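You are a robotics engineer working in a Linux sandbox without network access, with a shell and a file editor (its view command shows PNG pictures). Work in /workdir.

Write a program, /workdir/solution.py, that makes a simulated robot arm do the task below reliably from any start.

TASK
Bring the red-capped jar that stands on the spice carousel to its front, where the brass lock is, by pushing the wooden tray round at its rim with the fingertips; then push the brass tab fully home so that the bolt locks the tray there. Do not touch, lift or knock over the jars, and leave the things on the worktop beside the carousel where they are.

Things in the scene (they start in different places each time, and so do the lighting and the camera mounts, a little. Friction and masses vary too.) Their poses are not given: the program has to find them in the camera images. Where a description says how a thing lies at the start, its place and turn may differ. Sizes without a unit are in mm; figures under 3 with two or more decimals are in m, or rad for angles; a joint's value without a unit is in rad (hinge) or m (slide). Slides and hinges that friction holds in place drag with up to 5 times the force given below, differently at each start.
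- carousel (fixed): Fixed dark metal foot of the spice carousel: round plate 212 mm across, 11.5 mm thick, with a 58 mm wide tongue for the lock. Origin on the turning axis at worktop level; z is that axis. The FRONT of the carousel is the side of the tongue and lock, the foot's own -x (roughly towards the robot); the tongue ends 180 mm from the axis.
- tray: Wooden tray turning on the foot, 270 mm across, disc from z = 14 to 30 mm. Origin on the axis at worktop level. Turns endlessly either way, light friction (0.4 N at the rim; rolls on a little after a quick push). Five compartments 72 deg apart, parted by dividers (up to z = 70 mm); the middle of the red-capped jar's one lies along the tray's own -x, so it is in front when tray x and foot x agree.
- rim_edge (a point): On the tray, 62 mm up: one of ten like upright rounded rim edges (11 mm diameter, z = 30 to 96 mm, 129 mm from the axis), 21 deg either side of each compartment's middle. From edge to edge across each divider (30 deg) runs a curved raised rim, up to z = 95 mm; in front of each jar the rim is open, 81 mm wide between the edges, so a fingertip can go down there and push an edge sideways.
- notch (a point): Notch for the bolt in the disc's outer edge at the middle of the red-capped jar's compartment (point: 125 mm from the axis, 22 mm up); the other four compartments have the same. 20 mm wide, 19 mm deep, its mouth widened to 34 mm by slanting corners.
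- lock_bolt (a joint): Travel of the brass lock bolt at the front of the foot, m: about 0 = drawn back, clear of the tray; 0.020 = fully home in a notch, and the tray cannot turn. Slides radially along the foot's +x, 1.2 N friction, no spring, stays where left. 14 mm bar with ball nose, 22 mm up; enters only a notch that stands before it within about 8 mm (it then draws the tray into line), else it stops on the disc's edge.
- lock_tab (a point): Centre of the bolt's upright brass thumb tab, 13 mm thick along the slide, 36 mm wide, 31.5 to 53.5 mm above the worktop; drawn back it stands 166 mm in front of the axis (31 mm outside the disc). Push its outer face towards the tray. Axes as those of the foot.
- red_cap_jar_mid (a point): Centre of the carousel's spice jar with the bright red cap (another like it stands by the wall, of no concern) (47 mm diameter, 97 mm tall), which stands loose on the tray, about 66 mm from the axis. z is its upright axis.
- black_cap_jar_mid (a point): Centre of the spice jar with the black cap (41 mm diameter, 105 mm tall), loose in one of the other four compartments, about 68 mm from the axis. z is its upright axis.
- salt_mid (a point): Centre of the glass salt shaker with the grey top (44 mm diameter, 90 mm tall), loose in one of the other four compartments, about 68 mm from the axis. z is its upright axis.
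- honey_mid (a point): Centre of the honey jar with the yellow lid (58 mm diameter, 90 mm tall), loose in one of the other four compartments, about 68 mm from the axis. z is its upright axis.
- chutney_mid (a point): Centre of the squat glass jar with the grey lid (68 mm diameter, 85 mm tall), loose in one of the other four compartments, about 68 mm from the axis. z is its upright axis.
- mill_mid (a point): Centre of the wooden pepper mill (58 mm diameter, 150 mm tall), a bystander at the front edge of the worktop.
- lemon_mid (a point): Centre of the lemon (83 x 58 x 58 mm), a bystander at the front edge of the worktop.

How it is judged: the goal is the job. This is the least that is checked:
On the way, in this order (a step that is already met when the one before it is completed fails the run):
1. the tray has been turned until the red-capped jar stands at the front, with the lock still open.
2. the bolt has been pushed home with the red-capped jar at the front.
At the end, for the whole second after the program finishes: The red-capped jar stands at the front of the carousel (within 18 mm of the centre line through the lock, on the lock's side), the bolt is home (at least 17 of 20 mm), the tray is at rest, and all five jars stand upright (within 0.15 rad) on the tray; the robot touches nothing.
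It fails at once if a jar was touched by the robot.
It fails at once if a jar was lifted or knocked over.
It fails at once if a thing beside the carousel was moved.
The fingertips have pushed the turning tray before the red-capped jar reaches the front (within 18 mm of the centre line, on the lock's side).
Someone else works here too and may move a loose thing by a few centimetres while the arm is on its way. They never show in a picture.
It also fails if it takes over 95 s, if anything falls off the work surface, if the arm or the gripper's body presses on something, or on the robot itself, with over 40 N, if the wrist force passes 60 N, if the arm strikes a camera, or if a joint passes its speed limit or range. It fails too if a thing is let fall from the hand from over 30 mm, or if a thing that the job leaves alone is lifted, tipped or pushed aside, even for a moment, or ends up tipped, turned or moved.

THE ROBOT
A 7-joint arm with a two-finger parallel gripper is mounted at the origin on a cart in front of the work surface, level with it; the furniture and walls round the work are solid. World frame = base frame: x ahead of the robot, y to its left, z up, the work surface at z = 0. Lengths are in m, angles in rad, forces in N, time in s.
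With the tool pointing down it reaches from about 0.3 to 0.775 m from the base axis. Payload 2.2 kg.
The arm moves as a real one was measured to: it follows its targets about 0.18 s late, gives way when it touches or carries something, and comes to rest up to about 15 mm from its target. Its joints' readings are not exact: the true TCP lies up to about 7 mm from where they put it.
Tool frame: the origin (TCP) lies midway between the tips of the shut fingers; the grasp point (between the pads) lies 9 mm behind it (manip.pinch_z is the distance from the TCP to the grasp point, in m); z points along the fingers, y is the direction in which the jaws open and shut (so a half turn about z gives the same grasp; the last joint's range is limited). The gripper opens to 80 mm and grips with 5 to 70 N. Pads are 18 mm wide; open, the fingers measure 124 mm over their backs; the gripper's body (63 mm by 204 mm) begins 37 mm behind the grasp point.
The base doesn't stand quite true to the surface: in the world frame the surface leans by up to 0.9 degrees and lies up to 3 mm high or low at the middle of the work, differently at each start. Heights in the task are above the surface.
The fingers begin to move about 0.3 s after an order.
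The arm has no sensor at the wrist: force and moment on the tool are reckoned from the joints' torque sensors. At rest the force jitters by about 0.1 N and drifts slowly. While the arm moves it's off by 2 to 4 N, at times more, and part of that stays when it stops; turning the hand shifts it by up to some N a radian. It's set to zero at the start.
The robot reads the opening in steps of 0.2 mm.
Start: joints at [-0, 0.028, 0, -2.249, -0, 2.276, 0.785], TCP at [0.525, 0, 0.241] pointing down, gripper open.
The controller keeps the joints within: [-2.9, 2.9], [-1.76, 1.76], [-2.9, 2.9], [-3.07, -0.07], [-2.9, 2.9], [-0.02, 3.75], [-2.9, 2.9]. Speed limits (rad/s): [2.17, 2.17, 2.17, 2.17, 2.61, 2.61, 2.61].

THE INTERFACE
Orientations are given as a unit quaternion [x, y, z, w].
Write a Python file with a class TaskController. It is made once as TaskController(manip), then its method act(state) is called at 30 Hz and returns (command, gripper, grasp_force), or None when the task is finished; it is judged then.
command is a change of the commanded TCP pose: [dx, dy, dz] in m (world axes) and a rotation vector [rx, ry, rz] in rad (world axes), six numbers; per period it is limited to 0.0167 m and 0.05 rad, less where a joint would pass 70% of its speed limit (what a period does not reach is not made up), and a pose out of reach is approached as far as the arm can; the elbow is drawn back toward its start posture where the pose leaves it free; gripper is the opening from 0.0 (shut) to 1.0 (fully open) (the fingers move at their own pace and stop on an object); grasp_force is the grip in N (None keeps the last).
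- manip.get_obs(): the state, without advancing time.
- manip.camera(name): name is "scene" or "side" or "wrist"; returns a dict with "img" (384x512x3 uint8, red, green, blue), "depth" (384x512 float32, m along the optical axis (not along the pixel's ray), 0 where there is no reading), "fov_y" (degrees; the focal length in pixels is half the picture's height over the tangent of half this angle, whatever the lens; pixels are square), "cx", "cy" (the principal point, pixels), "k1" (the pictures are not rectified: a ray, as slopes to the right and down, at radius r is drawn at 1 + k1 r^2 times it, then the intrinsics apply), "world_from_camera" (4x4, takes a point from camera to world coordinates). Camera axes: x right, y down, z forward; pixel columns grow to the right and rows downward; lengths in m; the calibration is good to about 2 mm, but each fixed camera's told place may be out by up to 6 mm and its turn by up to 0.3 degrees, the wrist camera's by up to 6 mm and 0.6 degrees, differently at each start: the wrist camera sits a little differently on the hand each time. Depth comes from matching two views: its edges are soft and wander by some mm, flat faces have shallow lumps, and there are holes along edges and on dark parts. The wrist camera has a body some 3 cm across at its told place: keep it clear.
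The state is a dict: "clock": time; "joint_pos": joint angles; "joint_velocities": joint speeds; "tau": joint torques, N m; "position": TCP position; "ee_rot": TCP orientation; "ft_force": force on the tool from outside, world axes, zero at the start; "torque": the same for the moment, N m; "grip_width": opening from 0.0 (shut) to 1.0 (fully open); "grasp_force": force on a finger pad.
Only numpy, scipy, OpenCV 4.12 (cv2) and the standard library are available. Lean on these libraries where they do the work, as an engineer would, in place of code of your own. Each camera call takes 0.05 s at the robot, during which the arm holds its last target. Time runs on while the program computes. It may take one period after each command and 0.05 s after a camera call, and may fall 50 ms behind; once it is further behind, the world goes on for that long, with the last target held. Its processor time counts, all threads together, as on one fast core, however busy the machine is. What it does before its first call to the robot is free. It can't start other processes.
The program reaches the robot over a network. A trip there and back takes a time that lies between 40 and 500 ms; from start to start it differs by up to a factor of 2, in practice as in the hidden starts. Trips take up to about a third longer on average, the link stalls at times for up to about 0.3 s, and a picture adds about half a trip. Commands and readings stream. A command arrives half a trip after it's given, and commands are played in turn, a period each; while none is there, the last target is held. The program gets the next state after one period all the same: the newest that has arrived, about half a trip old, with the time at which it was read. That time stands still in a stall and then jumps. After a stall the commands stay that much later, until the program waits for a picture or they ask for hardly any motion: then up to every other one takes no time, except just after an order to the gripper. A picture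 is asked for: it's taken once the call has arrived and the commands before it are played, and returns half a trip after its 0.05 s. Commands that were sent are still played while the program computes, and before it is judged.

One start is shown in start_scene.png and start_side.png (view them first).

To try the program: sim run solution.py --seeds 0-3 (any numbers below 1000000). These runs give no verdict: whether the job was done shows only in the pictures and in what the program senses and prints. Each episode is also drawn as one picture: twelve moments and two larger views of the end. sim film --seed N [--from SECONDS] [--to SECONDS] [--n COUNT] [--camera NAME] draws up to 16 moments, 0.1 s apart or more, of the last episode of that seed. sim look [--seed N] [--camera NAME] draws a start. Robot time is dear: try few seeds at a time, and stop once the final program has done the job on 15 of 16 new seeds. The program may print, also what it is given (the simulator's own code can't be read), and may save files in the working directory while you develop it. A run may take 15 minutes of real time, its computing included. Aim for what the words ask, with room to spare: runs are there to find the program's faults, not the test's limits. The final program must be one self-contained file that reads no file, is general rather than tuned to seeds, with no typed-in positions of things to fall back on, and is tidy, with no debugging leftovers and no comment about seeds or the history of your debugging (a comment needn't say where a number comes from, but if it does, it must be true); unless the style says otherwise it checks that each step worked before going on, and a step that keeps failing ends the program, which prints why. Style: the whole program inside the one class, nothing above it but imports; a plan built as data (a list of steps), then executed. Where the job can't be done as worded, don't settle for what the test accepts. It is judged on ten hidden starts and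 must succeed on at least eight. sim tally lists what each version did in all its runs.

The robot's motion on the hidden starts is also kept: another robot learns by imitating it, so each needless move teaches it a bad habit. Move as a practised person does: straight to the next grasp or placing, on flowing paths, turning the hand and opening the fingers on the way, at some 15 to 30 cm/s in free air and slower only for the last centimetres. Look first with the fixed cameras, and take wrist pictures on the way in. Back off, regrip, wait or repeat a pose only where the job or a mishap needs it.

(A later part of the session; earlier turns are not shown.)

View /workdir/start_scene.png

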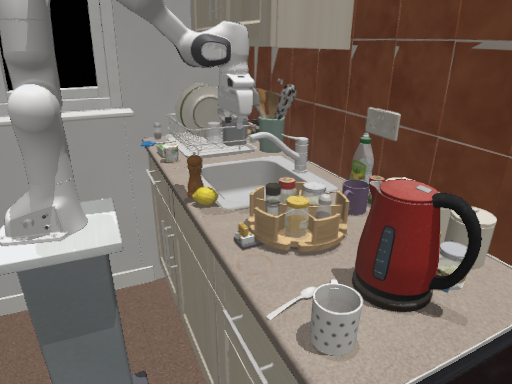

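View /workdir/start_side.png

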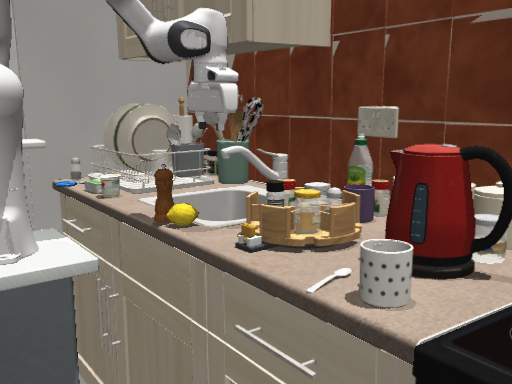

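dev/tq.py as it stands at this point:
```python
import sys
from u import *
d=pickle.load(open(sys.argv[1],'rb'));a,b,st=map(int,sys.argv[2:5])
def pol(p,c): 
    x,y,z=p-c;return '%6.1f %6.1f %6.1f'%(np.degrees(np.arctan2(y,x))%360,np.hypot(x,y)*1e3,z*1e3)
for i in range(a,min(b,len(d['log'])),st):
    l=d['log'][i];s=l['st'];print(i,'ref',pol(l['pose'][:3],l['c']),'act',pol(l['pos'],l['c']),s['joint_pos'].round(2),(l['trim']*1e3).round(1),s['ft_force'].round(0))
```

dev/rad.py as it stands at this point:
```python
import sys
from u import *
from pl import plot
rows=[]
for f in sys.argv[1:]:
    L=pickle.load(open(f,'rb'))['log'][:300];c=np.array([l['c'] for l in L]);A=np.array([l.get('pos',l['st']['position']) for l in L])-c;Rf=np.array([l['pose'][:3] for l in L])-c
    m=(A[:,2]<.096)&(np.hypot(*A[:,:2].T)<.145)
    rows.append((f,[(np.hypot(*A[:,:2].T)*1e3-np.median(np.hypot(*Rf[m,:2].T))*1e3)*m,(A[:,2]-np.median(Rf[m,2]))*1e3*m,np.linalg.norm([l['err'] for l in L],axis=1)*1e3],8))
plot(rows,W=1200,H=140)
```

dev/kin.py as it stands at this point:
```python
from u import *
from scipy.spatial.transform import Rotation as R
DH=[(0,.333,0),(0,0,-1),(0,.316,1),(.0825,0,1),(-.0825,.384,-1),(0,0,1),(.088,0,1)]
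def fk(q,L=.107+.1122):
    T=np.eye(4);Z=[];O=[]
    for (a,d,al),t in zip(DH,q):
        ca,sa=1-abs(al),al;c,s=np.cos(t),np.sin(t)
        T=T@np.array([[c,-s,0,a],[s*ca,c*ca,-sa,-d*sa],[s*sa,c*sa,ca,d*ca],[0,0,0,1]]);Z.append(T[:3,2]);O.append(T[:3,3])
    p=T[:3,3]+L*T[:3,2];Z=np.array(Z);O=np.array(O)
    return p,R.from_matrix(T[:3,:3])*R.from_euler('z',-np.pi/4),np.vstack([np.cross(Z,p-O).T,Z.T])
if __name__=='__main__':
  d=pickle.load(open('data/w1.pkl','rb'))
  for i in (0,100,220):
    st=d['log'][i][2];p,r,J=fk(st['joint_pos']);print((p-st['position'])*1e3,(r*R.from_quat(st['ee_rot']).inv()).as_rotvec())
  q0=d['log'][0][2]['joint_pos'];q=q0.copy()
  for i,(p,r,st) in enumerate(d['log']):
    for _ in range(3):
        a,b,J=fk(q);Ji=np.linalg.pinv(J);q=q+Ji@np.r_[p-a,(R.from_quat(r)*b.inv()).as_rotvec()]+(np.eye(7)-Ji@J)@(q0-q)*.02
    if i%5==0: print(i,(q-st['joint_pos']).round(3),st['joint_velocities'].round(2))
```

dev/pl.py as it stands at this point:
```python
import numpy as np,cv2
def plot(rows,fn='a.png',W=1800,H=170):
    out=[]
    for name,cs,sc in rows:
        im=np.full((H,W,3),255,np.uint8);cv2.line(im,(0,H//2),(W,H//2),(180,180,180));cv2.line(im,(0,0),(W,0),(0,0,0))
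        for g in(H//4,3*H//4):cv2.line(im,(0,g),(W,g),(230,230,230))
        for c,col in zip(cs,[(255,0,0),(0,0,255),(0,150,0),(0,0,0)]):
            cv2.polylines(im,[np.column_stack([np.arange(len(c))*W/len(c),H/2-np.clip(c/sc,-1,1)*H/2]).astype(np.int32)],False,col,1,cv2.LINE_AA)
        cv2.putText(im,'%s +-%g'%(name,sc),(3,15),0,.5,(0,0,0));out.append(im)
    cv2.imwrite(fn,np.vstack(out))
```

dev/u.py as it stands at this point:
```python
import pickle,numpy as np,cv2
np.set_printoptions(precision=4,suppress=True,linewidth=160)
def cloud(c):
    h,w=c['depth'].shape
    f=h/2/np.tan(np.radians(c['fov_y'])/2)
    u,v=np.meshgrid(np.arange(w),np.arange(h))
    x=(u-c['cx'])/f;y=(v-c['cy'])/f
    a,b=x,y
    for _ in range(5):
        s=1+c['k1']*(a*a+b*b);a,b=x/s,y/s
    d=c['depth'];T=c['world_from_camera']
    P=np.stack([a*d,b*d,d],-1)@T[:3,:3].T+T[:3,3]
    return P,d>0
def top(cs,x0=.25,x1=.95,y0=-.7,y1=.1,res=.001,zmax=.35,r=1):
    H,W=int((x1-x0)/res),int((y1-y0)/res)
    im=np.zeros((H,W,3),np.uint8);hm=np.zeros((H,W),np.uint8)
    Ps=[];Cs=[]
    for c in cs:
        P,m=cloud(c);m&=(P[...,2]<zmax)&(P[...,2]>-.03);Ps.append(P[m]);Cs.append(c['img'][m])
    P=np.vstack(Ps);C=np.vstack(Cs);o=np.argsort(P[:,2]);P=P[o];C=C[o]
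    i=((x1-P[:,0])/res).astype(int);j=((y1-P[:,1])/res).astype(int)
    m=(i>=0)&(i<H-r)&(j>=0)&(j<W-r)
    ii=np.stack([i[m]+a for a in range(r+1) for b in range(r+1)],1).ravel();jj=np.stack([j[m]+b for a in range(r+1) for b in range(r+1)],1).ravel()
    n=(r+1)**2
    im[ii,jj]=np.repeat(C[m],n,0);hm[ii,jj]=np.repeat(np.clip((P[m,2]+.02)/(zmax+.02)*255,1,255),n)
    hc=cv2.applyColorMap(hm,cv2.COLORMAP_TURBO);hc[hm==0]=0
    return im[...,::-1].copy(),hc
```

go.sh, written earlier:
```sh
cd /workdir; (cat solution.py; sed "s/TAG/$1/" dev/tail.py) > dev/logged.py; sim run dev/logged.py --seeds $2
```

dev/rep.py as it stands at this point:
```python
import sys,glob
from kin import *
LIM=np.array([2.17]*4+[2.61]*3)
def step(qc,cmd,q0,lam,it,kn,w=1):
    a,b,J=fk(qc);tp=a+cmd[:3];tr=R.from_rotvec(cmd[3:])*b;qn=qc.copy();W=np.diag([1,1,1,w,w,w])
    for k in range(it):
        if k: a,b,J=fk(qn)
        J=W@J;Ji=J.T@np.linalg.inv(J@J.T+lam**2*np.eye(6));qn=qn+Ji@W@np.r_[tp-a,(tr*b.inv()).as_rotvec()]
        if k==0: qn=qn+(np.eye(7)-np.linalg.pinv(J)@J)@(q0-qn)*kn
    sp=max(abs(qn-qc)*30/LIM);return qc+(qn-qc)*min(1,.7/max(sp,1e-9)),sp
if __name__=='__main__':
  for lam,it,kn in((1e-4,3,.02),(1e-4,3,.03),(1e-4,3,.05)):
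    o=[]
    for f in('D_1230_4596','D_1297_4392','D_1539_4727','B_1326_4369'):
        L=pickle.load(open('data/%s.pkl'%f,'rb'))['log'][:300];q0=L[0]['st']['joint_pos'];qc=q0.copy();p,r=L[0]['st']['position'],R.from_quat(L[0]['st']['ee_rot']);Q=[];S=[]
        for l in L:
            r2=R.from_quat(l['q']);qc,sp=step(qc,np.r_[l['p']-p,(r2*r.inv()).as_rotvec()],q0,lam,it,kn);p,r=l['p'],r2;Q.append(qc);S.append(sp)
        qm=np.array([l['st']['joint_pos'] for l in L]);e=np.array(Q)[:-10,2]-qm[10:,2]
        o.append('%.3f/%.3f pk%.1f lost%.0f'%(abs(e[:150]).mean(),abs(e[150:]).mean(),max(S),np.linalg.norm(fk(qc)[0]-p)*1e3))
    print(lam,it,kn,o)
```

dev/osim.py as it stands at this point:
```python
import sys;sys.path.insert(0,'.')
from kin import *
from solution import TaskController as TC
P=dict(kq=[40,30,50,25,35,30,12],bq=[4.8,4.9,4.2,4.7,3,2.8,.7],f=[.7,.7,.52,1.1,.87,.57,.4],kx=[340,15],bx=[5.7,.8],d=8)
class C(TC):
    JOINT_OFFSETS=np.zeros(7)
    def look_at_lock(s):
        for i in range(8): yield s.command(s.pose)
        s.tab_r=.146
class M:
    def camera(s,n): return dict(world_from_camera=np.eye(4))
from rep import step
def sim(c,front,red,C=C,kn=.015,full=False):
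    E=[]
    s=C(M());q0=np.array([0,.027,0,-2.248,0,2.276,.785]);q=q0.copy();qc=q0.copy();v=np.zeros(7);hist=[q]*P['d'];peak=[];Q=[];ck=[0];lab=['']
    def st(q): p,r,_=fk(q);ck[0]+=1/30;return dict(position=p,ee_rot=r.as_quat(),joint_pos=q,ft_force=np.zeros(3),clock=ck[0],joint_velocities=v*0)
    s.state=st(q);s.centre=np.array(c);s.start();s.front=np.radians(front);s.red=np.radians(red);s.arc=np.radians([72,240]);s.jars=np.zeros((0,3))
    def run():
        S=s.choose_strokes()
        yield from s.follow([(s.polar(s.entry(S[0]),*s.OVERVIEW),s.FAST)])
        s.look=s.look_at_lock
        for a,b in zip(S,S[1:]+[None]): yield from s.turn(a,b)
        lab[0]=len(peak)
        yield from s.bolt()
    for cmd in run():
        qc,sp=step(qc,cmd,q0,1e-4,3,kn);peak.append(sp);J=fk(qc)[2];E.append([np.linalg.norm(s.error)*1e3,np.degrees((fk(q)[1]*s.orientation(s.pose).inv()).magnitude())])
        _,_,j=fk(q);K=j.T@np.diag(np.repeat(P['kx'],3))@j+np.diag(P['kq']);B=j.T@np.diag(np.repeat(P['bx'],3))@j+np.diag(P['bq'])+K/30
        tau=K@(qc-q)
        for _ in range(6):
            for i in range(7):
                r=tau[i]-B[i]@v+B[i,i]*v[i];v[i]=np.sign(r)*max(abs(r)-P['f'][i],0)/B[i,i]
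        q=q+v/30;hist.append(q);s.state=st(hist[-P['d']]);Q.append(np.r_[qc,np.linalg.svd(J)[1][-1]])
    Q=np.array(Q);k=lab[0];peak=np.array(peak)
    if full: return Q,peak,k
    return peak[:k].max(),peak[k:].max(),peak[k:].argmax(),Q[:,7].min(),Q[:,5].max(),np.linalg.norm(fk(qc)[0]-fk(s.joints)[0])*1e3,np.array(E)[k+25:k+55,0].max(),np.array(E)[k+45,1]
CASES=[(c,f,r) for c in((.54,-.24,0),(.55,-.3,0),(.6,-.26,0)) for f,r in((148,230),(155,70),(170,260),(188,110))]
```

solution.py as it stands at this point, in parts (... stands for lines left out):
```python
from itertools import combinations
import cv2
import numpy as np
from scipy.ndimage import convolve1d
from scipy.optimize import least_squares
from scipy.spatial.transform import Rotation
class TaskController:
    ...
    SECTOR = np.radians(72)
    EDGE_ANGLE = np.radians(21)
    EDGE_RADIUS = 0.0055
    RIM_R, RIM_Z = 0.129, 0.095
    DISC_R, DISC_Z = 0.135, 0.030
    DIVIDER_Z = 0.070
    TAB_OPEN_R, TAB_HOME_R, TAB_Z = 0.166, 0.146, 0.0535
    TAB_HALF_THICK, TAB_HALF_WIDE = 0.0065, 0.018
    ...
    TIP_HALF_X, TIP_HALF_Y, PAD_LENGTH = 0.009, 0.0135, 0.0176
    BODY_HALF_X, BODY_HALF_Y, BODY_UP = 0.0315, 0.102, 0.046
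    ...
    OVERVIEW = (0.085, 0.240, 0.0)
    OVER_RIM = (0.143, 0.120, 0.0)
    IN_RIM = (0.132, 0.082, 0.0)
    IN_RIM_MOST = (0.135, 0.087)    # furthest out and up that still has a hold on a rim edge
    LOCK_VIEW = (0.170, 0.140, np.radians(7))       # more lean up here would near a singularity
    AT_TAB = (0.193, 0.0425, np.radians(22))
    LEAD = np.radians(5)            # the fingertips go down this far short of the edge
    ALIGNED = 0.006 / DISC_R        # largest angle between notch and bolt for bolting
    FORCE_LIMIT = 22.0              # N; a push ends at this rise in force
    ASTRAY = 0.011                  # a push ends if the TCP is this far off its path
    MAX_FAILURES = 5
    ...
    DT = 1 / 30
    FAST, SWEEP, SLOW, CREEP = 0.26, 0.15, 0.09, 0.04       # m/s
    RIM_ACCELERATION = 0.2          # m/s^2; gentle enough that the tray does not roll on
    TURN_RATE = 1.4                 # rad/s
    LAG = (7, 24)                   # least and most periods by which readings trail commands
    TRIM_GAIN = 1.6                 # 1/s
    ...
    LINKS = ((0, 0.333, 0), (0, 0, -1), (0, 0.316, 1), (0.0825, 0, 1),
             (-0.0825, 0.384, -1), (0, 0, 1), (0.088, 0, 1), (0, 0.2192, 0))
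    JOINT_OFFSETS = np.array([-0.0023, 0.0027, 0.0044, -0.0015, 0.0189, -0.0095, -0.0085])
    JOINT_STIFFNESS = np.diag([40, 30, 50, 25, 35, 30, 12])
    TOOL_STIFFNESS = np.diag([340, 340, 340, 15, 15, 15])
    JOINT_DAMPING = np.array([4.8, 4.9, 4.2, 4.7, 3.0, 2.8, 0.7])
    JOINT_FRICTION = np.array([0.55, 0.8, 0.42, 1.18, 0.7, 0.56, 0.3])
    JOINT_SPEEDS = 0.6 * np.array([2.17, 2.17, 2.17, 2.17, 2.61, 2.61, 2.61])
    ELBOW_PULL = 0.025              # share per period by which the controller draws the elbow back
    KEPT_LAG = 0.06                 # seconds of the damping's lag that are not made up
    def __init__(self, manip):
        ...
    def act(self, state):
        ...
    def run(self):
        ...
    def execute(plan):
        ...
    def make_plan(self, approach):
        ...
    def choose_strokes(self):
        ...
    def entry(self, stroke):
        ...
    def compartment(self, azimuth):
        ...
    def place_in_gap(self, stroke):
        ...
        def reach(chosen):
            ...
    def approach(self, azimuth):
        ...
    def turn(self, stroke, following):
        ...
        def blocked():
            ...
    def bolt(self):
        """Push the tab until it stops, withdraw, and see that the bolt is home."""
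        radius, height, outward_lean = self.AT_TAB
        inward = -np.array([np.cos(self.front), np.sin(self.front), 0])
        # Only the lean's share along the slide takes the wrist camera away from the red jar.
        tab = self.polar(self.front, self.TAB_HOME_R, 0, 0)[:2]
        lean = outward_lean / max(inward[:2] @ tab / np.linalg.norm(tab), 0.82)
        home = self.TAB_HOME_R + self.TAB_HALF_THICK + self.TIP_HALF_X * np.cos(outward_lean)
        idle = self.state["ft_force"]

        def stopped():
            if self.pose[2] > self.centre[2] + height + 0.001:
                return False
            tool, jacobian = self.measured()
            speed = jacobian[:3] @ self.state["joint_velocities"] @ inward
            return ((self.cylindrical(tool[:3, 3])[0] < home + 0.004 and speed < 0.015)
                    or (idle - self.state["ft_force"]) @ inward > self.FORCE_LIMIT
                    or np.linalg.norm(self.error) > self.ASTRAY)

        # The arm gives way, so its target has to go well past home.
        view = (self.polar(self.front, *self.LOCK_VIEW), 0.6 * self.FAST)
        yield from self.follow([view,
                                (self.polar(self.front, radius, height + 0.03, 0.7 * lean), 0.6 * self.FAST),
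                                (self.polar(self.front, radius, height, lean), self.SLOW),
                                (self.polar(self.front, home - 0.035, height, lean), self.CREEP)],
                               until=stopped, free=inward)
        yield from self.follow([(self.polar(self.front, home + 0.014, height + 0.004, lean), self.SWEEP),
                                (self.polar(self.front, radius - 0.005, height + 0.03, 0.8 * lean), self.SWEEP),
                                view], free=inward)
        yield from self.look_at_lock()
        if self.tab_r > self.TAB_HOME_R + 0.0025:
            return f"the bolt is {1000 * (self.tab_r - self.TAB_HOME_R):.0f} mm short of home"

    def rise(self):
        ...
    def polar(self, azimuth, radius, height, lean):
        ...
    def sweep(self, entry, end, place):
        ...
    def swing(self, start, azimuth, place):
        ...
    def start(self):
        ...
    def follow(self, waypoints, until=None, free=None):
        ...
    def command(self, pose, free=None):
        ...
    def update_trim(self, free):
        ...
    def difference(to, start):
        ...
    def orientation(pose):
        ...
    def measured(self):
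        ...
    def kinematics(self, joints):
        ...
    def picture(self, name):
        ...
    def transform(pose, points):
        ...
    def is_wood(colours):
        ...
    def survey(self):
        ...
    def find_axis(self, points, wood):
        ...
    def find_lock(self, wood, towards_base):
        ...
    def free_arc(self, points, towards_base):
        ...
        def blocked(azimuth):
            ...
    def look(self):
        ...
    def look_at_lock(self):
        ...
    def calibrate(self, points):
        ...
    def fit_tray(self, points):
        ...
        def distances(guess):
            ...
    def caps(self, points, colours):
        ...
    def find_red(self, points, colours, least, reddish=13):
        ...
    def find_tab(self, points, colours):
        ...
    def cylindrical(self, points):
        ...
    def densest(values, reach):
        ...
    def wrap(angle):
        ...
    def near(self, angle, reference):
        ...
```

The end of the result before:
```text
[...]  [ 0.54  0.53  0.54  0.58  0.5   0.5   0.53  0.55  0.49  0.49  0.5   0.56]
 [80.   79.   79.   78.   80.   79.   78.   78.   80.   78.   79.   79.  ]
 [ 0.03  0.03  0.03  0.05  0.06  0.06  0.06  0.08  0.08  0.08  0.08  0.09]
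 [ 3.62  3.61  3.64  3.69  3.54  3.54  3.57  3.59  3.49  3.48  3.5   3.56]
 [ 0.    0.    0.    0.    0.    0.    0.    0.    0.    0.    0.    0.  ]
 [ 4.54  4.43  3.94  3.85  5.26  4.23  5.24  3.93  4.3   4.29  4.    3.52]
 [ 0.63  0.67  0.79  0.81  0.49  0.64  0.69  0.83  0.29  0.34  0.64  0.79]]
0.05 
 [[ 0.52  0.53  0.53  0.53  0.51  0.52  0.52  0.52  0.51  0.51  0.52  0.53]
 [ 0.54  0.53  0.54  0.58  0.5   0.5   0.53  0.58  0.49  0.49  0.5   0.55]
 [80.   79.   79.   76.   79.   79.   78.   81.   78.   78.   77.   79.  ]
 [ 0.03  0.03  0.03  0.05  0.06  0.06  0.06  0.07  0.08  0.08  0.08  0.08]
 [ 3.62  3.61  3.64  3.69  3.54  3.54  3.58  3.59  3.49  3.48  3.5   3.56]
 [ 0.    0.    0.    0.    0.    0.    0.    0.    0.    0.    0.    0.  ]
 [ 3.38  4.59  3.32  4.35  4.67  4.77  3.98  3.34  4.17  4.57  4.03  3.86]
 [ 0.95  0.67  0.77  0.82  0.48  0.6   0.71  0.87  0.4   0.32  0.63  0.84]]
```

```bash
cd /workdir; sed -i 's|np.linalg.norm(tab), 0.82)|np.linalg.norm(tab), 0.88)|' solution.py; bash dev/go.sh E 11-14;  bash dev/go.sh E 4; python dev/tq.py data/E_1230_4596.pkl 160 310 4; python dev/rad.py data/E_*
```

View /workdir/a.png

```text
seed 11: ran (12.22 s)
  peaks (forces smoothed over 0.04 s; joint_speed as a share of its limit): {'wrist_N': 18.8, 'joint_speed': 0.51}
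  printed:
    0.0 survey [ 549.4 -291.7   -1.8] red 229.7 front 153.7 tab None
     arc [ 72. 242.] shun {np.int64(3)}
     strokes [(-1, 222, 0)]
     shift [ 5.6 -1.5 -2.5]
    2.5 look 86/128 113/117 - - 94/117 [ 557.6 -290.3   -2.5] red 229.0 front 153.7 tab None
         tab True 161.9 front 152.6 miss 76.4
         gap 0 [0.132 0.082 0.   ]
    6.7 look 86/128 - - - - [ 556.5 -291.    -3.2] red 150.2 front 152.6 tab 161.9
         tab True 163.6 front 152.2 miss -2.0
    10.7 look 86/128 - - - - [ 556.4 -290.8   -3.2] red 150.9 front 152.2 tab 163.6
         tab True 146.0 front 152.2 miss -1.3
    Done: the red-capped jar is in front and the bolt is home.
    E_1230_4596
seed 12: ran (11.97 s)
  peaks (forces smoothed over 0.04 s; joint_speed as a share of its limit): {'wrist_N': 17.89, 'joint_speed': 0.51}
  printed:
    0.0 survey [ 5.519e+02 -2.586e+02 -1.000e-01] red 232.0 front 158.2 tab None
     arc [ 72. 245.] shun {np.int64(1)}
     strokes [(-1, 224, 0)]
     shift [-1.5 -0.   2.9]
    2.4 look 89/128 114/136 - - 85/118 [ 559.6 -258.6    2.3] red 229.2 front 158.2 tab None
         tab True 163.7 front 157.8 miss 71.4
         gap 0 [0.132 0.082 0.   ]
    6.4 look 89/127 - - - - [ 559.1 -260.2    1.2] red 154.8 front 157.8 tab 163.7
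         tab True 164.9 front 156.9 miss -2.1
    10.5 look 90/127 - - - - [ 559.2 -259.8    1.2] red 155.8 front 156.9 tab 164.9
         tab True 145.7 front 156.8 miss -1.0
    Done: the red-capped jar is in front and the bolt is home.
    E_1502_4588
seed 13: ran (13.07 s)
  peaks (forces smoothed over 0.04 s; joint_speed as a share of its limit): {'wrist_N': 15.16, 'joint_speed': 0.48}
  printed:
    0.0 survey [ 552.3 -272.2    0.6] red 201.1 front 160.9 tab None
     arc [ 72. 244.] shun {np.int64(2)}
     strokes [(-1, 194, 0)]
     shift [ 1.1 -3.1  1.8]
    2.1 look 106/128 114/120 - - 107/115 [ 5.589e+02 -2.722e+02 -1.000e-01] red 201.2 front 160.9 tab None
         tab True 162.1 front 160.4 miss 40.9
         gap 0 [0.132 0.087 0.   ]
    5.5 look 106/128 - - - - [ 5.581e+02 -2.727e+02  5.000e-01] red 157.3 front 160.4 tab 162.1
         tab True 164.1 front 160.1 miss -2.8
    Failed: the tray stopped -2.8 degrees from its goal.
     strokes [(1, 165, 0)]
         gap 0 [0.132 0.087 0.   ]
    7.7 look 106/128 - - - - [ 5.579e+02 -2.728e+02  5.000e-01] red 160.8 front 160.1 tab 164.1
         tab True 164.0 front 160.0 miss 0.8
    11.6 look 106/128 - - - - [ 5.581e+02 -2.726e+02  5.000e-01] red 160.7 front 160.0 tab 164.0
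         tab True 146.3 front 160.2 miss 0.6
    Done: the red-capped jar is in front and the bolt is home.
    E_1467_4417
seed 14: ran (17.17 s)
  peaks (forces smoothed over 0.04 s; joint_speed as a share of its limit): {'wrist_N': 15.65, 'joint_speed': 0.54}
  printed:
    0.0 survey [ 5.519e+02 -3.499e+02 -1.000e-01] red 61.9 front 183.7 tab None
     arc [ 72. 238.] shun {np.int64(1)}
     strokes [(1, 213, 105), (1, 69, 0)]
     shift [ 3.3 -1.9  0.4]
    2.6 look - 107/135 93/120 85/119 - [ 555.5 -352.2    1.3] red 61.0 front 183.7 tab None
         tab True 161.6 front 181.3 miss -120.4
         gap 2 [0.132 0.082 0.   ]
    7.6 look 87/128 - - - - [ 553.9 -354.7    0.9] red 75.8 front 181.3 tab 161.6
         gap 0 [0.132 0.082 0.   ]
    11.7 look 88/127 - - - - [ 5.558e+02 -3.533e+02  5.000e-01] red 181.1 front 181.3 tab 161.6
         tab True 163.5 front 180.5 miss 0.7
    15.7 look 89/128 - - - - [ 5.557e+02 -3.532e+02  5.000e-01] red 181.2 front 180.5 tab 163.5
         tab True 145.5 front 180.6 miss 0.6
    Done: the red-capped jar is in front and the bolt is home.
    E_1409_4403
seed 11 drawn, picture: /workdir/pics/film_37_11.png
seed 12 drawn, picture: /workdir/pics/film_37_12.png
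seed 13 drawn, picture: /workdir/pics/film_37_13.png
seed 14 drawn, picture: /workdir/pics/film_37_14.png
4 run
seed 4: ran (11.94 s)
  peaks (forces smoothed over 0.04 s; joint_speed as a share of its limit): {'wrist_N': 14.66, 'joint_speed': 0.51}
  printed:
    0.0 survey [ 561.5 -302.1    3.5] red 243.2 front 155.8 tab None
     arc [ 72. 242.] shun {np.int64(4)}
     strokes [(-1, 236, 0)]
     shift [ 0.8 -0.6 -5.5]
    2.5 look 101/128 95/114 - - 88/135 [ 564.2 -301.4    4.2] red 243.4 front 155.8 tab None
         tab True 163.0 front 154.7 miss 88.7
         gap 0 [0.132 0.087 0.   ]
    6.7 look 101/127 - - - - [ 566.4 -302.4    3.9] red 153.7 front 154.7 tab 163.0
         tab True 165.7 front 154.5 miss -0.8
    10.5 look 101/127 - - - - [ 566.4 -302.3    3.8] red 153.7 front 154.5 tab 165.7
         tab True 146.6 front 154.4 miss -0.7
    Done: the red-capped jar is in front and the bolt is home.
    E_1539_4727
seed 4 drawn, picture: /workdir/pics/film_38_4.png
1 run
160 ref  151.5  166.7  137.6 act  139.0  137.7   82.4 [-0.21  0.3  -0.19 -2.41  0.13  2.71  0.96] [-1.4 -1.4  1.1] [-0.  0. -0.]
164 ref  152.6  170.0  140.0 act  139.9  139.7   93.4 [-0.21  0.26 -0.2  -2.42  0.1   2.68  0.96] [-1.  -2.4  1.3] [-1. -0.  0.]
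168 ref  152.6  170.0  140.0 act  142.2  144.0  112.4 [-0.22  0.19 -0.2  -2.46  0.06  2.68  0.95] [-0.8 -3.1  1.4] [-2.  1.  0.]
172 ref  152.2  170.2  138.5 act  153.6  169.4  142.0 [-0.28  0.03 -0.21 -2.62 -0.    2.78  0.79] [-0.4 -2.3  1.1] [-2.  1. -2.]
176 ref  152.2  174.8  125.8 act  153.4  169.4  142.0 [-0.28  0.03 -0.21 -2.62 -0.    2.79  0.79] [-0.  -1.6  0.8] [-0.  2. -1.]
180 ref  152.2  181.4  106.4 act  153.0  169.2  141.5 [-0.28  0.03 -0.2  -2.63 -0.    2.8   0.79] [ 0.2 -1.1  0.5] [-2.  2.  1.]
184 ref  152.2  188.0   86.9 act  152.6  169.6  135.0 [-0.29  0.04 -0.19 -2.64 -0.    2.85  0.79] [ 0.4 -0.8  0.6] [-2. -0.  2.]
188 ref  152.2  192.3   70.0 act  152.3  174.0  118.1 [-0.29  0.08 -0.18 -2.68 -0.    2.97  0.79] [ 0.4 -0.7  0.8] [ 1. -0.  1.]
192 ref  152.2  193.0   57.2 act  152.7  181.8   95.1 [-0.29  0.15 -0.18 -2.72 -0.    3.11  0.8 ] [ 0.5 -0.6  1. ] [-1. -0.  1.]
196 ref  152.2  192.3   46.7 act  152.9  187.8   77.3 [-0.29  0.21 -0.18 -2.74 -0.    3.22  0.82] [ 0.7 -0.2  1.2] [-1. -1. -0.]
200 ref  152.2  188.8   42.7 act  152.5  190.2   60.1 [-0.3   0.29 -0.16 -2.76 -0.01  3.36  0.83] [0.9 0.1 1.2] [-3. -1.  1.]
204 ref  152.2  183.5   42.5 act  152.1  189.6   48.8 [-0.34  0.34 -0.13 -2.76 -0.03  3.46  0.85] [0.9 0.1 1.2] [-2.  2.  1.]
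208 ref  152.2  178.2   42.5 act  152.4  191.1   39.9 [-0.37  0.39 -0.11 -2.76 -0.05  3.52  0.86] [0.9 0.2 1.4] [-4. -0. -0.]
212 ref  152.2  172.9   42.5 act  152.5  187.9   37.5 [-0.39  0.4  -0.09 -2.75 -0.06  3.52  0.86] [1.  0.3 2.4] [-1. -0.  1.]
216 ref  152.2  167.5   42.5 act  152.4  181.4   39.3 [-0.41  0.4  -0.08 -2.73 -0.06  3.52  0.86] [1.1 0.5 3.2] [-2. -1.  2.]
220 ref  152.2  162.2   42.5 act  152.4  178.7   39.2 [-0.41  0.4  -0.07 -2.72 -0.06  3.5   0.86] [1.1 0.6 3.9] [-9.  2.  4.]
224 ref  152.2  156.9   42.5 act  152.3  177.1   39.2 [-0.42  0.4  -0.07 -2.72 -0.06  3.49  0.86] [1.2 0.6 4.6] [-10.   3.   2.]
228 ref  152.2  151.5   42.5 act  152.3  173.7   39.5 [-0.42  0.4  -0.07 -2.7  -0.06  3.48  0.86] [1.2 0.7 5.3] [-9.  4.  1.]
232 ref  152.2  146.2   42.5 act  152.3  170.2   39.8 [-0.43  0.4  -0.06 -2.69 -0.06  3.46  0.86] [1.2 0.8 5.9] [-9.  3.  1.]
236 ref  152.2  140.9   42.5 act  152.3  166.2   40.1 [-0.43  0.4  -0.06 -2.68 -0.06  3.44  0.86] [1.2 0.8 6.4] [-9.  2. -0.]
240 ref  152.2  135.5   42.5 act  152.3  162.2   40.1 [-0.43  0.4  -0.05 -2.67 -0.06  3.43  0.86] [1.3 0.9 6.9] [-9.  1. -0.]
244 ref  152.2  135.2   42.6 act  152.3  160.3   39.7 [-0.44  0.4  -0.05 -2.66 -0.06  3.42  0.86] [1.3 0.9 7.5] [-16.   5.   9.]
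248 ref  152.2  145.1   43.6 act  152.3  160.2   39.6 [-0.44  0.4  -0.05 -2.66 -0.06  3.41  0.86] [1.3 0.9 8.1] [-18.   7.  11.]
252 ref  152.2  163.6   46.1 act  152.3  160.3   39.9 [-0.44  0.4  -0.05 -2.66 -0.06  3.41  0.86] [1.3 1.  8.7] [-16.   6.   5.]
256 ref  152.2  178.3   55.6 act  152.2  160.8   41.4 [-0.44  0.4  -0.04 -2.66 -0.06  3.42  0.86] [1.4 1.  9.1] [-6.  2. -2.]
260 ref  152.2  184.8   73.0 act  151.8  163.2   48.4 [-0.44  0.38 -0.04 -2.69 -0.06  3.45  0.86] [1.3 0.9 9.1] [-3.  3.  2.]
264 ref  152.2  182.6   92.6 act  151.6  172.5   57.4 [-0.44  0.33 -0.04 -2.72 -0.06  3.43  0.86] [1.1 0.5 8.3] [-6.  1.  1.]
268 ref  152.2  177.3  112.7 act  151.7  180.9   69.7 [-0.44  0.26 -0.04 -2.74 -0.06  3.34  0.86] [0.9 0.2 8. ] [-3.  2.  1.]
272 ref  152.2  172.4  131.1 act  151.7  183.4   87.7 [-0.44  0.17 -0.04 -2.74 -0.06  3.19  0.86] [ 0.8 -0.1  8. ] [-3.  0.  1.]
276 ref  152.2  170.2  139.4 act  151.9  179.6  108.6 [-0.44  0.1  -0.04 -2.7  -0.06  3.02  0.86] [ 0.6 -0.3  8. ] [-1.  0.  0.]
280 ref  152.2  170.0  140.0 act  152.2  173.5  129.9 [-0.44  0.05 -0.04 -2.66 -0.06  2.88  0.85] [ 0.6 -0.4  7.9] [-1.  1. -1.]
```

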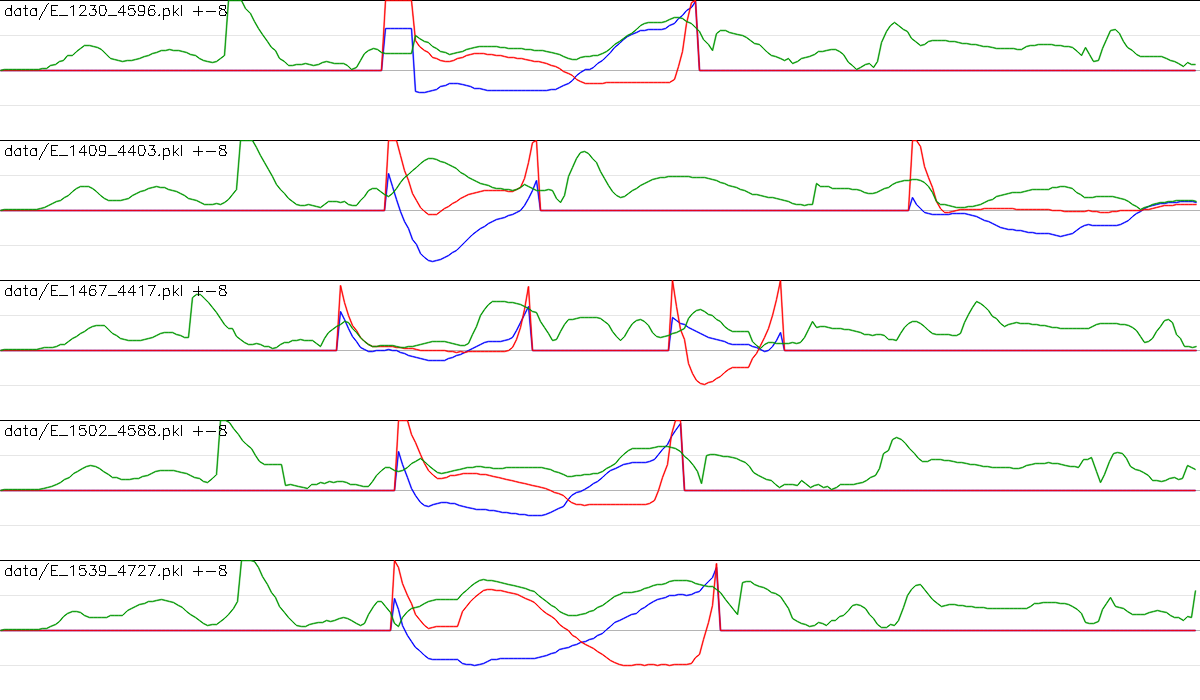

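```bash
cd /workdir; cat > dev/fit4.py <<'E'
import sys,glob;sys.path.insert(0,'.')
from kin import *
from pl import plot
from solution import TaskController as TC
from scipy.optimize import least_squares
N=150;S=[]
for f in sorted(glob.glob('data/[BCDE]_*')):
    d=pickle.load(open(f,'rb'));L=d['log'];pics=sorted({p['i'] for p in d['pics']})
    qm=np.array([l['st']['joint_pos'] for l in L]);ck=np.array([l['st']['clock'] for l in L]);q=qm[0].copy();Q=[]
    for i,l in enumerate(L[:420]):
        for _ in range(2):
            a,b,J=fk(q);Ji=np.linalg.pinv(J,rcond=.01);q=q+Ji@np.r_[l['p']-a,(R.from_quat(l['q'])*b.inv()).as_rotvec()]+(np.eye(7)-Ji@J)@(qm[min(i+8,len(L)-1)]-q)*.1
        Q.append(q)
    Q=np.array(Q)
    for a,b in list(zip(pics,pics[1:]))[1:3]:
        if b>400 or min(l['pose'][2] for l in L[a:b])<.06 or b-a<80: continue
        lag=ck[a+3:b]-np.arange(a+3,b)/30;bad=np.flatnonzero(abs(lag-np.median(lag[:20]))>.05)
        n=min(N,b-a-3,(bad[0] if len(bad) else 999))
        # leave out the leaning part
        ln=np.flatnonzero([l['pose'][4]>.1 for l in L[a+8:a+n]]);n=min(n,ln[0]+15) if len(ln) else n
        if n<50: continue
        idx=np.minimum(np.arange(a,a+N),a+n);ix=np.minimum(idx+3,b-1)
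        z=np.array([L[i]['pos'] if 'pos' in L[i] else L[i]['st']['position'] for i in ix])-L[a+5]['c']
        S.append((Q[idx],qm[ix],np.array([fk(x)[2] for x in qm[ix]]),np.arange(N)<n,z,f))
Q,qm,J,M,Z=[np.array([s[k] for s in S]) for k in range(5)];ns=len(S);print(ns)
pickle.dump(S,open('data/S.pkl','wb'))
E
cat > dev/fit5.py <<'E'
from kin import *
from pl import plot
from scipy.optimize import least_squares
S=pickle.load(open('data/S.pkl','rb'));Q,qm,J,M,Z=[np.array([s[k] for s in S]) for k in range(5)];ns,N=M.shape
x0=np.r_[40,30,50,25,35,30,12, 4.4,5.5,4.5,5,3,2.4,.9, .65,.75,.5,1.1,.7,.5,.35, 340,15,10,1, .5,.6,.5,.3,.08,.08,.06,2.5]
I=np.eye(7)
def model(X,D):
    n=len(X);t=np.arange(N)[None,None]-D[:,:,None];t=np.clip(t,0,N-1.001);i=t.astype(int);w=(t-i)[...,None];s=np.arange(ns)[None,:,None]
    U=Q[s,i]*(1-w)+Q[s,i+1]*w
    kq,bq,f,mq=[X[:,None,a:a+7] for a in(0,7,14,25)];c=lambda k:X[:,k,None,None,None]
    q=np.repeat(qm[None,:,0],n,0);v=np.zeros_like(q);out=[];h=1/30
    for k in range(N):
        A=np.einsum('sai,saj->sij',J[:,k,:3],J[:,k,:3]);Bw=np.einsum('sai,saj->sij',J[:,k,3:],J[:,k,3:])
        K=c(21)*A+c(22)*Bw+kq[...,None]*I;Mm=c(32)*A+mq[...,None]*I;B=c(23)*A+c(24)*Bw+bq[...,None]*I+K*h/2+Mm/h
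        tau=np.einsum('nsij,nsj->nsi',K,U[:,:,k]-q)+np.einsum('nsij,nsj->nsi',Mm,v)/h
        for _ in range(6):
            for j in range(7):
                r=tau[...,j]-(B[...,j,:]*v).sum(-1)+B[...,j,j]*v[...,j];v[...,j]=np.sign(r)*np.maximum(abs(r)-f[...,j],0)/B[...,j,j]
        q=q+v*h;out.append(q)
    return np.stack(out,2)
W=np.array([1,1,1,.15,.15,.1])*1e3;P=len(x0);pw=np.r_[[20]*14,[5]*7,[6]*12]
def batch(Zs):
    m=model(x0*np.exp(Zs[:,:P]),Zs[:,P:]);return np.einsum('stij,nstj->nsti',J,m-qm)*W*M[...,None]
def res(z): return np.r_[batch(z[None]).ravel(),z[:P]*pw]
def jac(z):
    Zs=np.vstack([z,z+np.eye(P+ns)[:P]*.02,z+np.r_[np.zeros(P),np.ones(ns)]*.02]);r=batch(Zs);d=(r[1:]-r[0])/.02
    Jd=np.zeros((ns,)+r[0].shape)
    for s in range(ns):Jd[s,s]=d[P,s]
    return np.vstack([np.vstack([d[:P].reshape(P,-1),Jd.reshape(ns,-1)]).T,np.c_[np.diag(pw),np.zeros((P,ns))]])
r=least_squares(res,np.r_[np.zeros(P),np.full(ns,3.)],jac,loss='soft_l1',max_nfev=18)
x=x0*np.exp(r.x[:P]);E=batch(r.x[None])[0]
print('kq',x[:7],'\nbq',x[7:14],'\nf',x[14:21],'\nkx,bx',x[21:25],'\nm',x[25:],'delay',r.x[P:].round(1),'rms',E[M].std(0))
rad=Z[...,:2]/np.linalg.norm(Z[...,:2],axis=-1,keepdims=True)
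plot([(S[k][5],[(E[k,:,:2]*rad[k]).sum(-1),E[k,:,2],np.cross(rad[k],E[k,:,:2])],8) for k in range(ns-12,ns)],W=900,H=90)
E
OMP_NUM_THREADS=1 python dev/fit4.py; time python dev/fit5.py 2>&1 | grep -v -i warn
```

View /workdir/a.png

```text
12
  plot([(S[k][5],[(E[k,:,:2]*rad[k]).sum(-1),E[k,:,2],np.cross(rad[k],E[k,:,:2])],8) for k in range(ns-12,ns)],W=900,H=90)
kq [ 8.7996 29.3221 52.3831 20.4935 20.9681 38.8896  8.5554] 
bq [ 4.3101  5.7415 12.5383  5.7791  3.1704  4.9195  1.1501] 
f [0.0241 0.7637 0.7531 0.9553 0.7368 0.633  0.5003] 
kx,bx [217.3826  13.3237  14.9114   1.961 ] 
m [0.0718 0.7214 0.4928 0.0951 0.3639 0.2616 0.065  2.1337] delay [2.4 2.8 2.4 2.4 3.1 1.9 3.3 2.5 1.9 4.1 2.6 3. ] rms [0.9889 1.1412 1.1856 0.458  0.4109 4.9188]

real	0m8.331s
user	0m17.890s
sys	0m0.137s
```

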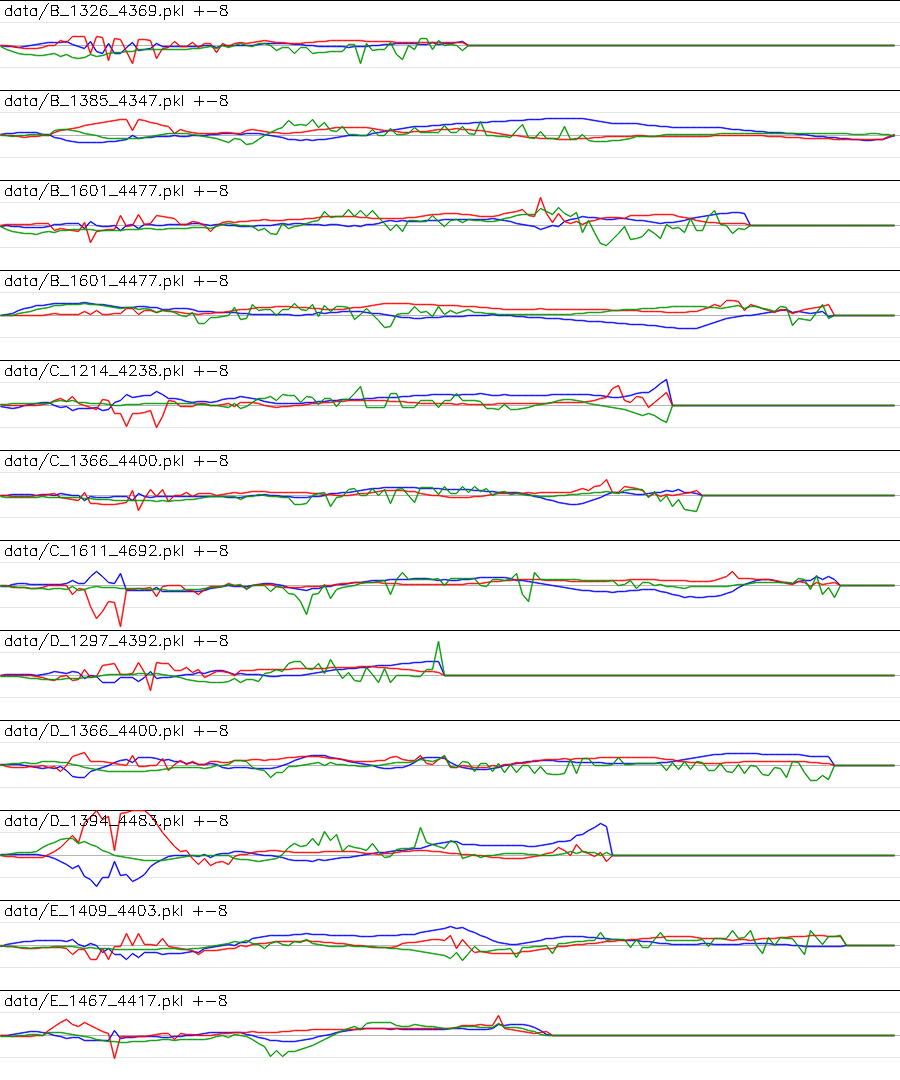

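```bash
cd /workdir; cat > dev/rad2.py <<'E'
import sys
from u import *
from pl import plot
rows=[]
for f in sys.argv[1:]:
    L=pickle.load(open(f,'rb'))['log'][30:210];c=np.array([l['c'] for l in L]);A=np.array([l['pos'] for l in L])-c;Rf=np.array([l['pose'][:3] for l in L])-c;T=np.array([l['trim'] for l in L])
    r=lambda X:np.hypot(*X[:,:2].T);az=lambda X:np.unwrap(np.arctan2(X[:,1],X[:,0]))%(2*np.pi)
    low=(Rf[:,2]<.0875)&(r(Rf)<.136);k=np.flatnonzero(low);k=k[:np.argmax(np.r_[np.diff(k)>1,True])+1];r0,z0=np.median(r(Rf)[k]),np.median(Rf[k,2])
    g=np.sign(az(Rf)[k[-1]]-az(Rf)[k[0]]);end=(g*az(Rf)[k]).max();w=np.arange(k[0]+8,min(k[-1]+22,len(L)));j=w[np.argmax(g*az(A)[w])]
    w=w[(A[w,2]<z0+.005)&(w<=j)];Tl=T[w-10];u=A[w,:2]/r(A)[w,None];er=(r(A)[w]-r0)*1e3;tr=(Tl[:,:2]*u).sum(1)*1e3;ez=(A[w,2]-z0)*1e3
    tt=g*(u[-1,0]*Tl[-1,1]-u[-1,1]*Tl[-1,0])*1e3
    print(f,'az %3.0f>%3.0f'%(np.degrees(az(Rf)[k[0]]),np.degrees(g*end)),'r %.1f..%.1f  notrim %.1f..%.1f | z %.1f..%.1f notrim %.1f..%.1f'%(er.min(),er.max(),(er-tr).min(),(er-tr).max(),ez.min(),ez[5:].max(),(ez-Tl[:,2]*1e3).min(),(ez-Tl[:,2]*1e3)[5:].max()),'over %.1f trim %.1f'%((g*az(A)[j]-end)*131,tt))
    m=np.zeros((3,len(L)));m[0,w]=er;m[1,w]=er-tr;m[2,w]=ez;rows.append((f,list(m),8))
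plot(rows,W=900,H=100)
E
python dev/rad2.py data/[DE]_*; python dev/tq.py data/E_1467_4417.pkl 36 140 3
```

```text
data/D_1230_4596.pkl az 221>139 r -2.8..3.9  notrim -4.5..1.0 | z -0.7..2.8 notrim -0.5..2.8 over -1.9 trim -1.1
data/D_1297_4392.pkl az 152>242 r -2.6..4.4  notrim -3.9..2.6 | z -2.8..3.3 notrim -3.7..1.3 over -2.2 trim -1.7
data/D_1366_4400.pkl az 104> 75 r -1.9..2.4  notrim -1.7..1.2 | z -1.0..2.1 notrim -2.1..0.6 over -0.6 trim 0.9
data/D_1394_4483.pkl az 123>191 r -3.0..4.2  notrim -1.8..3.5 | z -0.5..1.0 notrim -1.0..0.9 over -0.6 trim 0.1
data/D_1454_4286.pkl az 203>148 r -3.1..3.2  notrim -3.4..1.4 | z -1.7..4.2 notrim -1.5..4.1 over 1.3 trim 0.6
data/D_1539_4727.pkl az 233>141 r -4.4..4.0  notrim -4.6..0.5 | z -2.4..3.2 notrim -1.0..3.1 over -3.5 trim -2.7
data/E_1230_4596.pkl az 221>140 r -2.5..4.7  notrim -4.7..1.0 | z -1.6..1.9 notrim -1.4..1.0 over 2.7 trim -0.6
data/E_1409_4403.pkl az 213>233 r -6.0..-1.0  notrim -3.4..0.3 | z -0.5..2.2 notrim -2.0..0.7 over -3.1 trim -1.8
data/E_1467_4417.pkl az 191>148 r -1.1..1.2  notrim -2.5..0.3 | z -0.2..0.4 notrim -1.4..-1.1 over 5.4 trim 1.7
data/E_1502_4588.pkl az 221>145 r -2.8..3.3  notrim -4.8..0.3 | z -1.7..1.9 notrim -1.9..0.7 over 3.2 trim -0.5
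data/E_1539_4727.pkl az 233>142 r -3.9..4.5  notrim -5.0..1.2 | z -4.0..4.7 notrim -3.9..3.3 over 1.3 trim -1.7
36 ref  177.5   78.5  239.9 act  128.3  102.6  238.9 [-0.21  0.03 -0.17 -2.25 -0.02  2.3   0.29] [-1.8  0.3  0.7] [ 1.  3. -0.]
39 ref  189.6   82.7  240.0 act  140.0   88.1  238.8 [-0.23  0.04 -0.18 -2.24 -0.02  2.3   0.23] [-2.   0.4  0.8] [1. 3. 1.]
42 ref  193.3   84.8  240.0 act  157.1   78.1  238.7 [-0.27  0.06 -0.2  -2.21 -0.02  2.3   0.16] [-2.2  0.4  1. ] [1. 1. 1.]
45 ref  193.6   85.0  240.0 act  177.3   77.6  238.6 [-0.3   0.08 -0.21 -2.19 -0.02  2.29  0.09] [-2.4  0.4  1.2] [2. 1. 2.]
48 ref  192.6   91.4  240.6 act  195.1   95.6  239.6 [-0.33  0.09 -0.22 -2.17 -0.02  2.29  0.05] [-2.3  0.7  1.4] [ 1. -1. -0.]
51 ref  192.8   92.9  237.0 act  195.3   95.3  240.1 [-0.35  0.1  -0.22 -2.16 -0.02  2.29  0.01] [-1.8  1.6  1.5] [ 2.  0. -0.]
54 ref  193.3   98.8  223.3 act  194.6   94.1  240.2 [-0.35  0.1  -0.21 -2.16 -0.02  2.29  0.01] [-1.5  2.3  1.6] [ 1. -0. -0.]
57 ref  193.6  108.3  201.0 act  194.0   93.0  240.1 [-0.35  0.1  -0.21 -2.16 -0.02  2.29  0.01] [-1.3  2.7  1.5] [ 2. -1.  2.]
60 ref  193.6  118.6  177.1 act  193.3   93.9  237.0 [-0.36  0.1  -0.2  -2.17 -0.02  2.29  0.01] [-1.2  2.8  1.5] [2. 1. 3.]
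63 ref  193.6  128.8  153.2 act  193.1   97.3  228.3 [-0.36  0.11 -0.2  -2.19 -0.01  2.32  0.  ] [-1.1  2.8  1.5] [3. 0. 3.]
66 ref  193.6  137.2  131.4 act  193.3  104.3  211.0 [-0.38  0.12 -0.2  -2.22 -0.    2.37 -0.01] [-1.1  2.8  1.5] [3. 0. 2.]
69 ref  193.7  140.2  116.0 act  193.7  113.6  188.6 [-0.39  0.14 -0.2  -2.25  0.01  2.43 -0.03] [-1.   2.8  1.5] [2. 1. 1.]
72 ref  193.7  138.4  106.2 act  193.9  124.0  163.1 [-0.41  0.18 -0.19 -2.29  0.01  2.49 -0.05] [-1.1  2.9  1.5] [1. 1. 2.]
75 ref  193.6  135.6   97.8 act  193.8  133.7  138.5 [-0.43  0.22 -0.19 -2.31  0.02  2.55 -0.07] [-1.2  3.   1.6] [-1. -0.  1.]
78 ref  193.1  133.2   90.8 act  193.9  139.1  118.9 [-0.44  0.25 -0.18 -2.32  0.03  2.59 -0.08] [-1.4  3.   1.6] [1. 2. 1.]
81 ref  191.2  132.1   87.5 act  193.6  139.5  105.5 [-0.45  0.28 -0.17 -2.32  0.04  2.61 -0.09] [-1.4  3.   1.6] [ 0. -1. -1.]
84 ref  188.0  131.9   87.0 act  192.9  137.4   96.6 [-0.45  0.31 -0.16 -2.32  0.04  2.63 -0.09] [-1.   2.9  1.7] [ 2. -0.  1.]
87 ref  183.6  131.7   87.0 act  191.7  134.5   90.9 [-0.45  0.32 -0.15 -2.32  0.05  2.64 -0.08] [-0.7  2.6  1.6] [3. 1. 0.]
90 ref  177.9  131.6   87.0 act  190.1  132.3   88.5 [-0.45  0.32 -0.14 -2.32  0.06  2.65 -0.06] [-0.5  2.6  1.4] [ 2. -1.  3.]
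93 ref  171.7  131.6   87.0 act  188.1  131.8   87.4 [-0.45  0.32 -0.14 -2.34  0.06  2.67 -0.02] [-0.5  2.6  1.2] [ 3. -2.  1.]
96 ref  165.7  131.7   87.0 act  185.8  132.0   87.4 [-0.44  0.31 -0.14 -2.35  0.06  2.68  0.04] [-0.5  2.6  1.2] [ 1. -2. -1.]
99 ref  160.4  131.8   87.0 act  180.4  131.9   87.3 [-0.43  0.29 -0.14 -2.38  0.07  2.69  0.14] [-0.5  2.6  1.1] [ 1. -0. -0.]
102 ref  156.0  131.8   87.0 act  174.2  131.4   87.2 [-0.4   0.28 -0.14 -2.4   0.08  2.7   0.26] [-0.4  2.6  1.1] [ 1. -0.  2.]
105 ref  152.5  131.9   87.0 act  167.4  131.0   87.0 [-0.37  0.27 -0.14 -2.42  0.08  2.7   0.38] [-0.5  2.6  1.1] [2. 1. 1.]
108 ref  149.8  131.9   87.0 act  160.9  130.8   87.0 [-0.34  0.27 -0.14 -2.43  0.08  2.71  0.5 ] [-0.7  2.6  1.1] [-0.  0.  1.]
111 ref  148.3  132.0   87.0 act  155.8  130.8   86.9 [-0.32  0.26 -0.14 -2.43  0.08  2.71  0.6 ] [-0.8  2.7  1.1] [3. 1. 2.]
114 ref  147.8  132.0   87.0 act  151.1  131.3   86.8 [-0.3   0.26 -0.14 -2.43  0.08  2.71  0.7 ] [-0.9  2.7  1.1] [2. 1. 1.]
117 ref  147.8  132.0   87.1 act  148.3  131.9   86.8 [-0.28  0.26 -0.14 -2.43  0.08  2.71  0.77] [-1.   2.7  1.2] [4. 2. 0.]
120 ref  148.0  132.7   89.2 act  146.2  132.7   86.8 [-0.27  0.26 -0.14 -2.43  0.08  2.71  0.82] [-1.2  2.3  1.2] [3. 4. 1.]
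123 ref  148.6  135.4   97.3 act  145.5  133.0   86.8 [-0.27  0.26 -0.14 -2.43  0.08  2.71  0.85] [-1.5  1.5  1.2] [2. 3. 0.]
126 ref  149.9  140.4  110.2 act  145.5  133.0   86.8 [-0.27  0.26 -0.14 -2.43  0.08  2.71  0.86] [-1.8  0.7  1.3] [ 1.  3. -1.]
129 ref  152.9  148.9  122.8 act  145.8  134.3   88.2 [-0.27  0.26 -0.14 -2.43  0.08  2.7   0.86] [-2.1 -0.1  1.2] [ 3.  3. -0.]
132 ref  157.0  160.4  133.0 act  146.7  137.0   94.2 [-0.27  0.24 -0.14 -2.44  0.07  2.69  0.86] [-2.1 -0.9  1.2] [ 4.  3. -1.]
135 ref  159.7  168.1  138.6 act  148.3  140.4  105.7 [-0.27  0.2  -0.15 -2.46  0.05  2.68  0.85] [-2.1 -1.5  1.3] [ 4.  3. -0.]
138 ref  160.3  170.0  140.0 act  151.4  146.4  119.7 [-0.28  0.14 -0.15 -2.51  0.03  2.69  0.82] [-2.1 -1.8  1.2] [ 4.  2. -1.]
```

```bash
cd /workdir; python - <<'E'
t=open('dev/fit4.py').read()
a=t.index("    for i,l in enumerate(L[:420])");b=t.index("    Q=np.array(Q)")
t=t[:a]+'''    p,r=L[0]['st']['position'],R.from_quat(L[0]['st']['ee_rot'])
    for l in L[:700]:
        r2=R.from_quat(l['q']);q,sp=step(q,np.r_[l['p']-p,(r2*r.inv()).as_rotvec()],qm[0],1e-4,3,.03);p,r=l['p'],r2;Q.append(q)
'''+t[b:]
t=t.replace("from pl import","from rep import step\nfrom pl import").replace("[BCDE]_","[BCDEI]_")
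t=t.replace("    for a,b in list(zip(pics,pics[1:]))[1:3]:","    for a,b in ([(0,160),(135,290),(275,430),(400,560)] if '/I_' in f else list(zip(pics,pics[1:]))[0:3]):").replace("b>400 or","b>600 or").replace("b-a<80","b-a<45").replace("if n<50","if n<40")
open('dev/fit4.py','w').write(t)
t=open('dev/fit5.py').read()
t=t.replace("q=np.repeat(qm[None,:,0],n,0)","q=np.repeat(qm[None,:,0],n,0)").replace("np.r_[[20]*14,[5]*7,[6]*12]","np.r_[[60]*14,[20]*7,[15]*12]").replace("W=np.array([1,1,1,.15,.15,.1])","W=np.array([1,1,1,.15,.15,.03])")
t+="\nnp.save('data/model.npy',x)\n"
open('dev/fit5.py','w').write(t)
E
OMP_NUM_THREADS=1 python dev/fit4.py; time python dev/fit5.py 2>&1 | grep -v -i warn
```

```text
33
  plot([(S[k][5],[(E[k,:,:2]*rad[k]).sum(-1),E[k,:,2],np.cross(rad[k],E[k,:,:2])],8) for k in range(ns-12,ns)],W=900,H=90)
kq [31.2027 27.3046 55.521  22.6189 34.4408 30.1995  6.0591] 
bq [ 7.0755  4.5776 13.7693  5.9913  8.9506  3.3807  0.8864] 
f [0.188  0.8611 0.5182 0.9028 0.7282 0.4852 0.4484] 
kx,bx [220.1836   8.4625  16.1638   0.9993] 
m [0.3973 0.5436 0.5061 0.1615 0.0833 0.1648 0.0181 1.6931] delay [2.6 3.1 2.7 2.5 3.6 3.1 1.8 2.  1.8 2.6 3.6 3.  2.8 2.1 3.8 4.3 1.9 2.4 3.  3.5 2.8 2.1 3.3 2.9 2.5 2.9 3.1 3.4 4.  2.5 2.7 2.6 1.3] rms [1.4394 1.6556 1.8365 0.7446 0.7743 1.599 ]

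real	0m14.482s
user	0m23.992s
sys	0m1.437s
```

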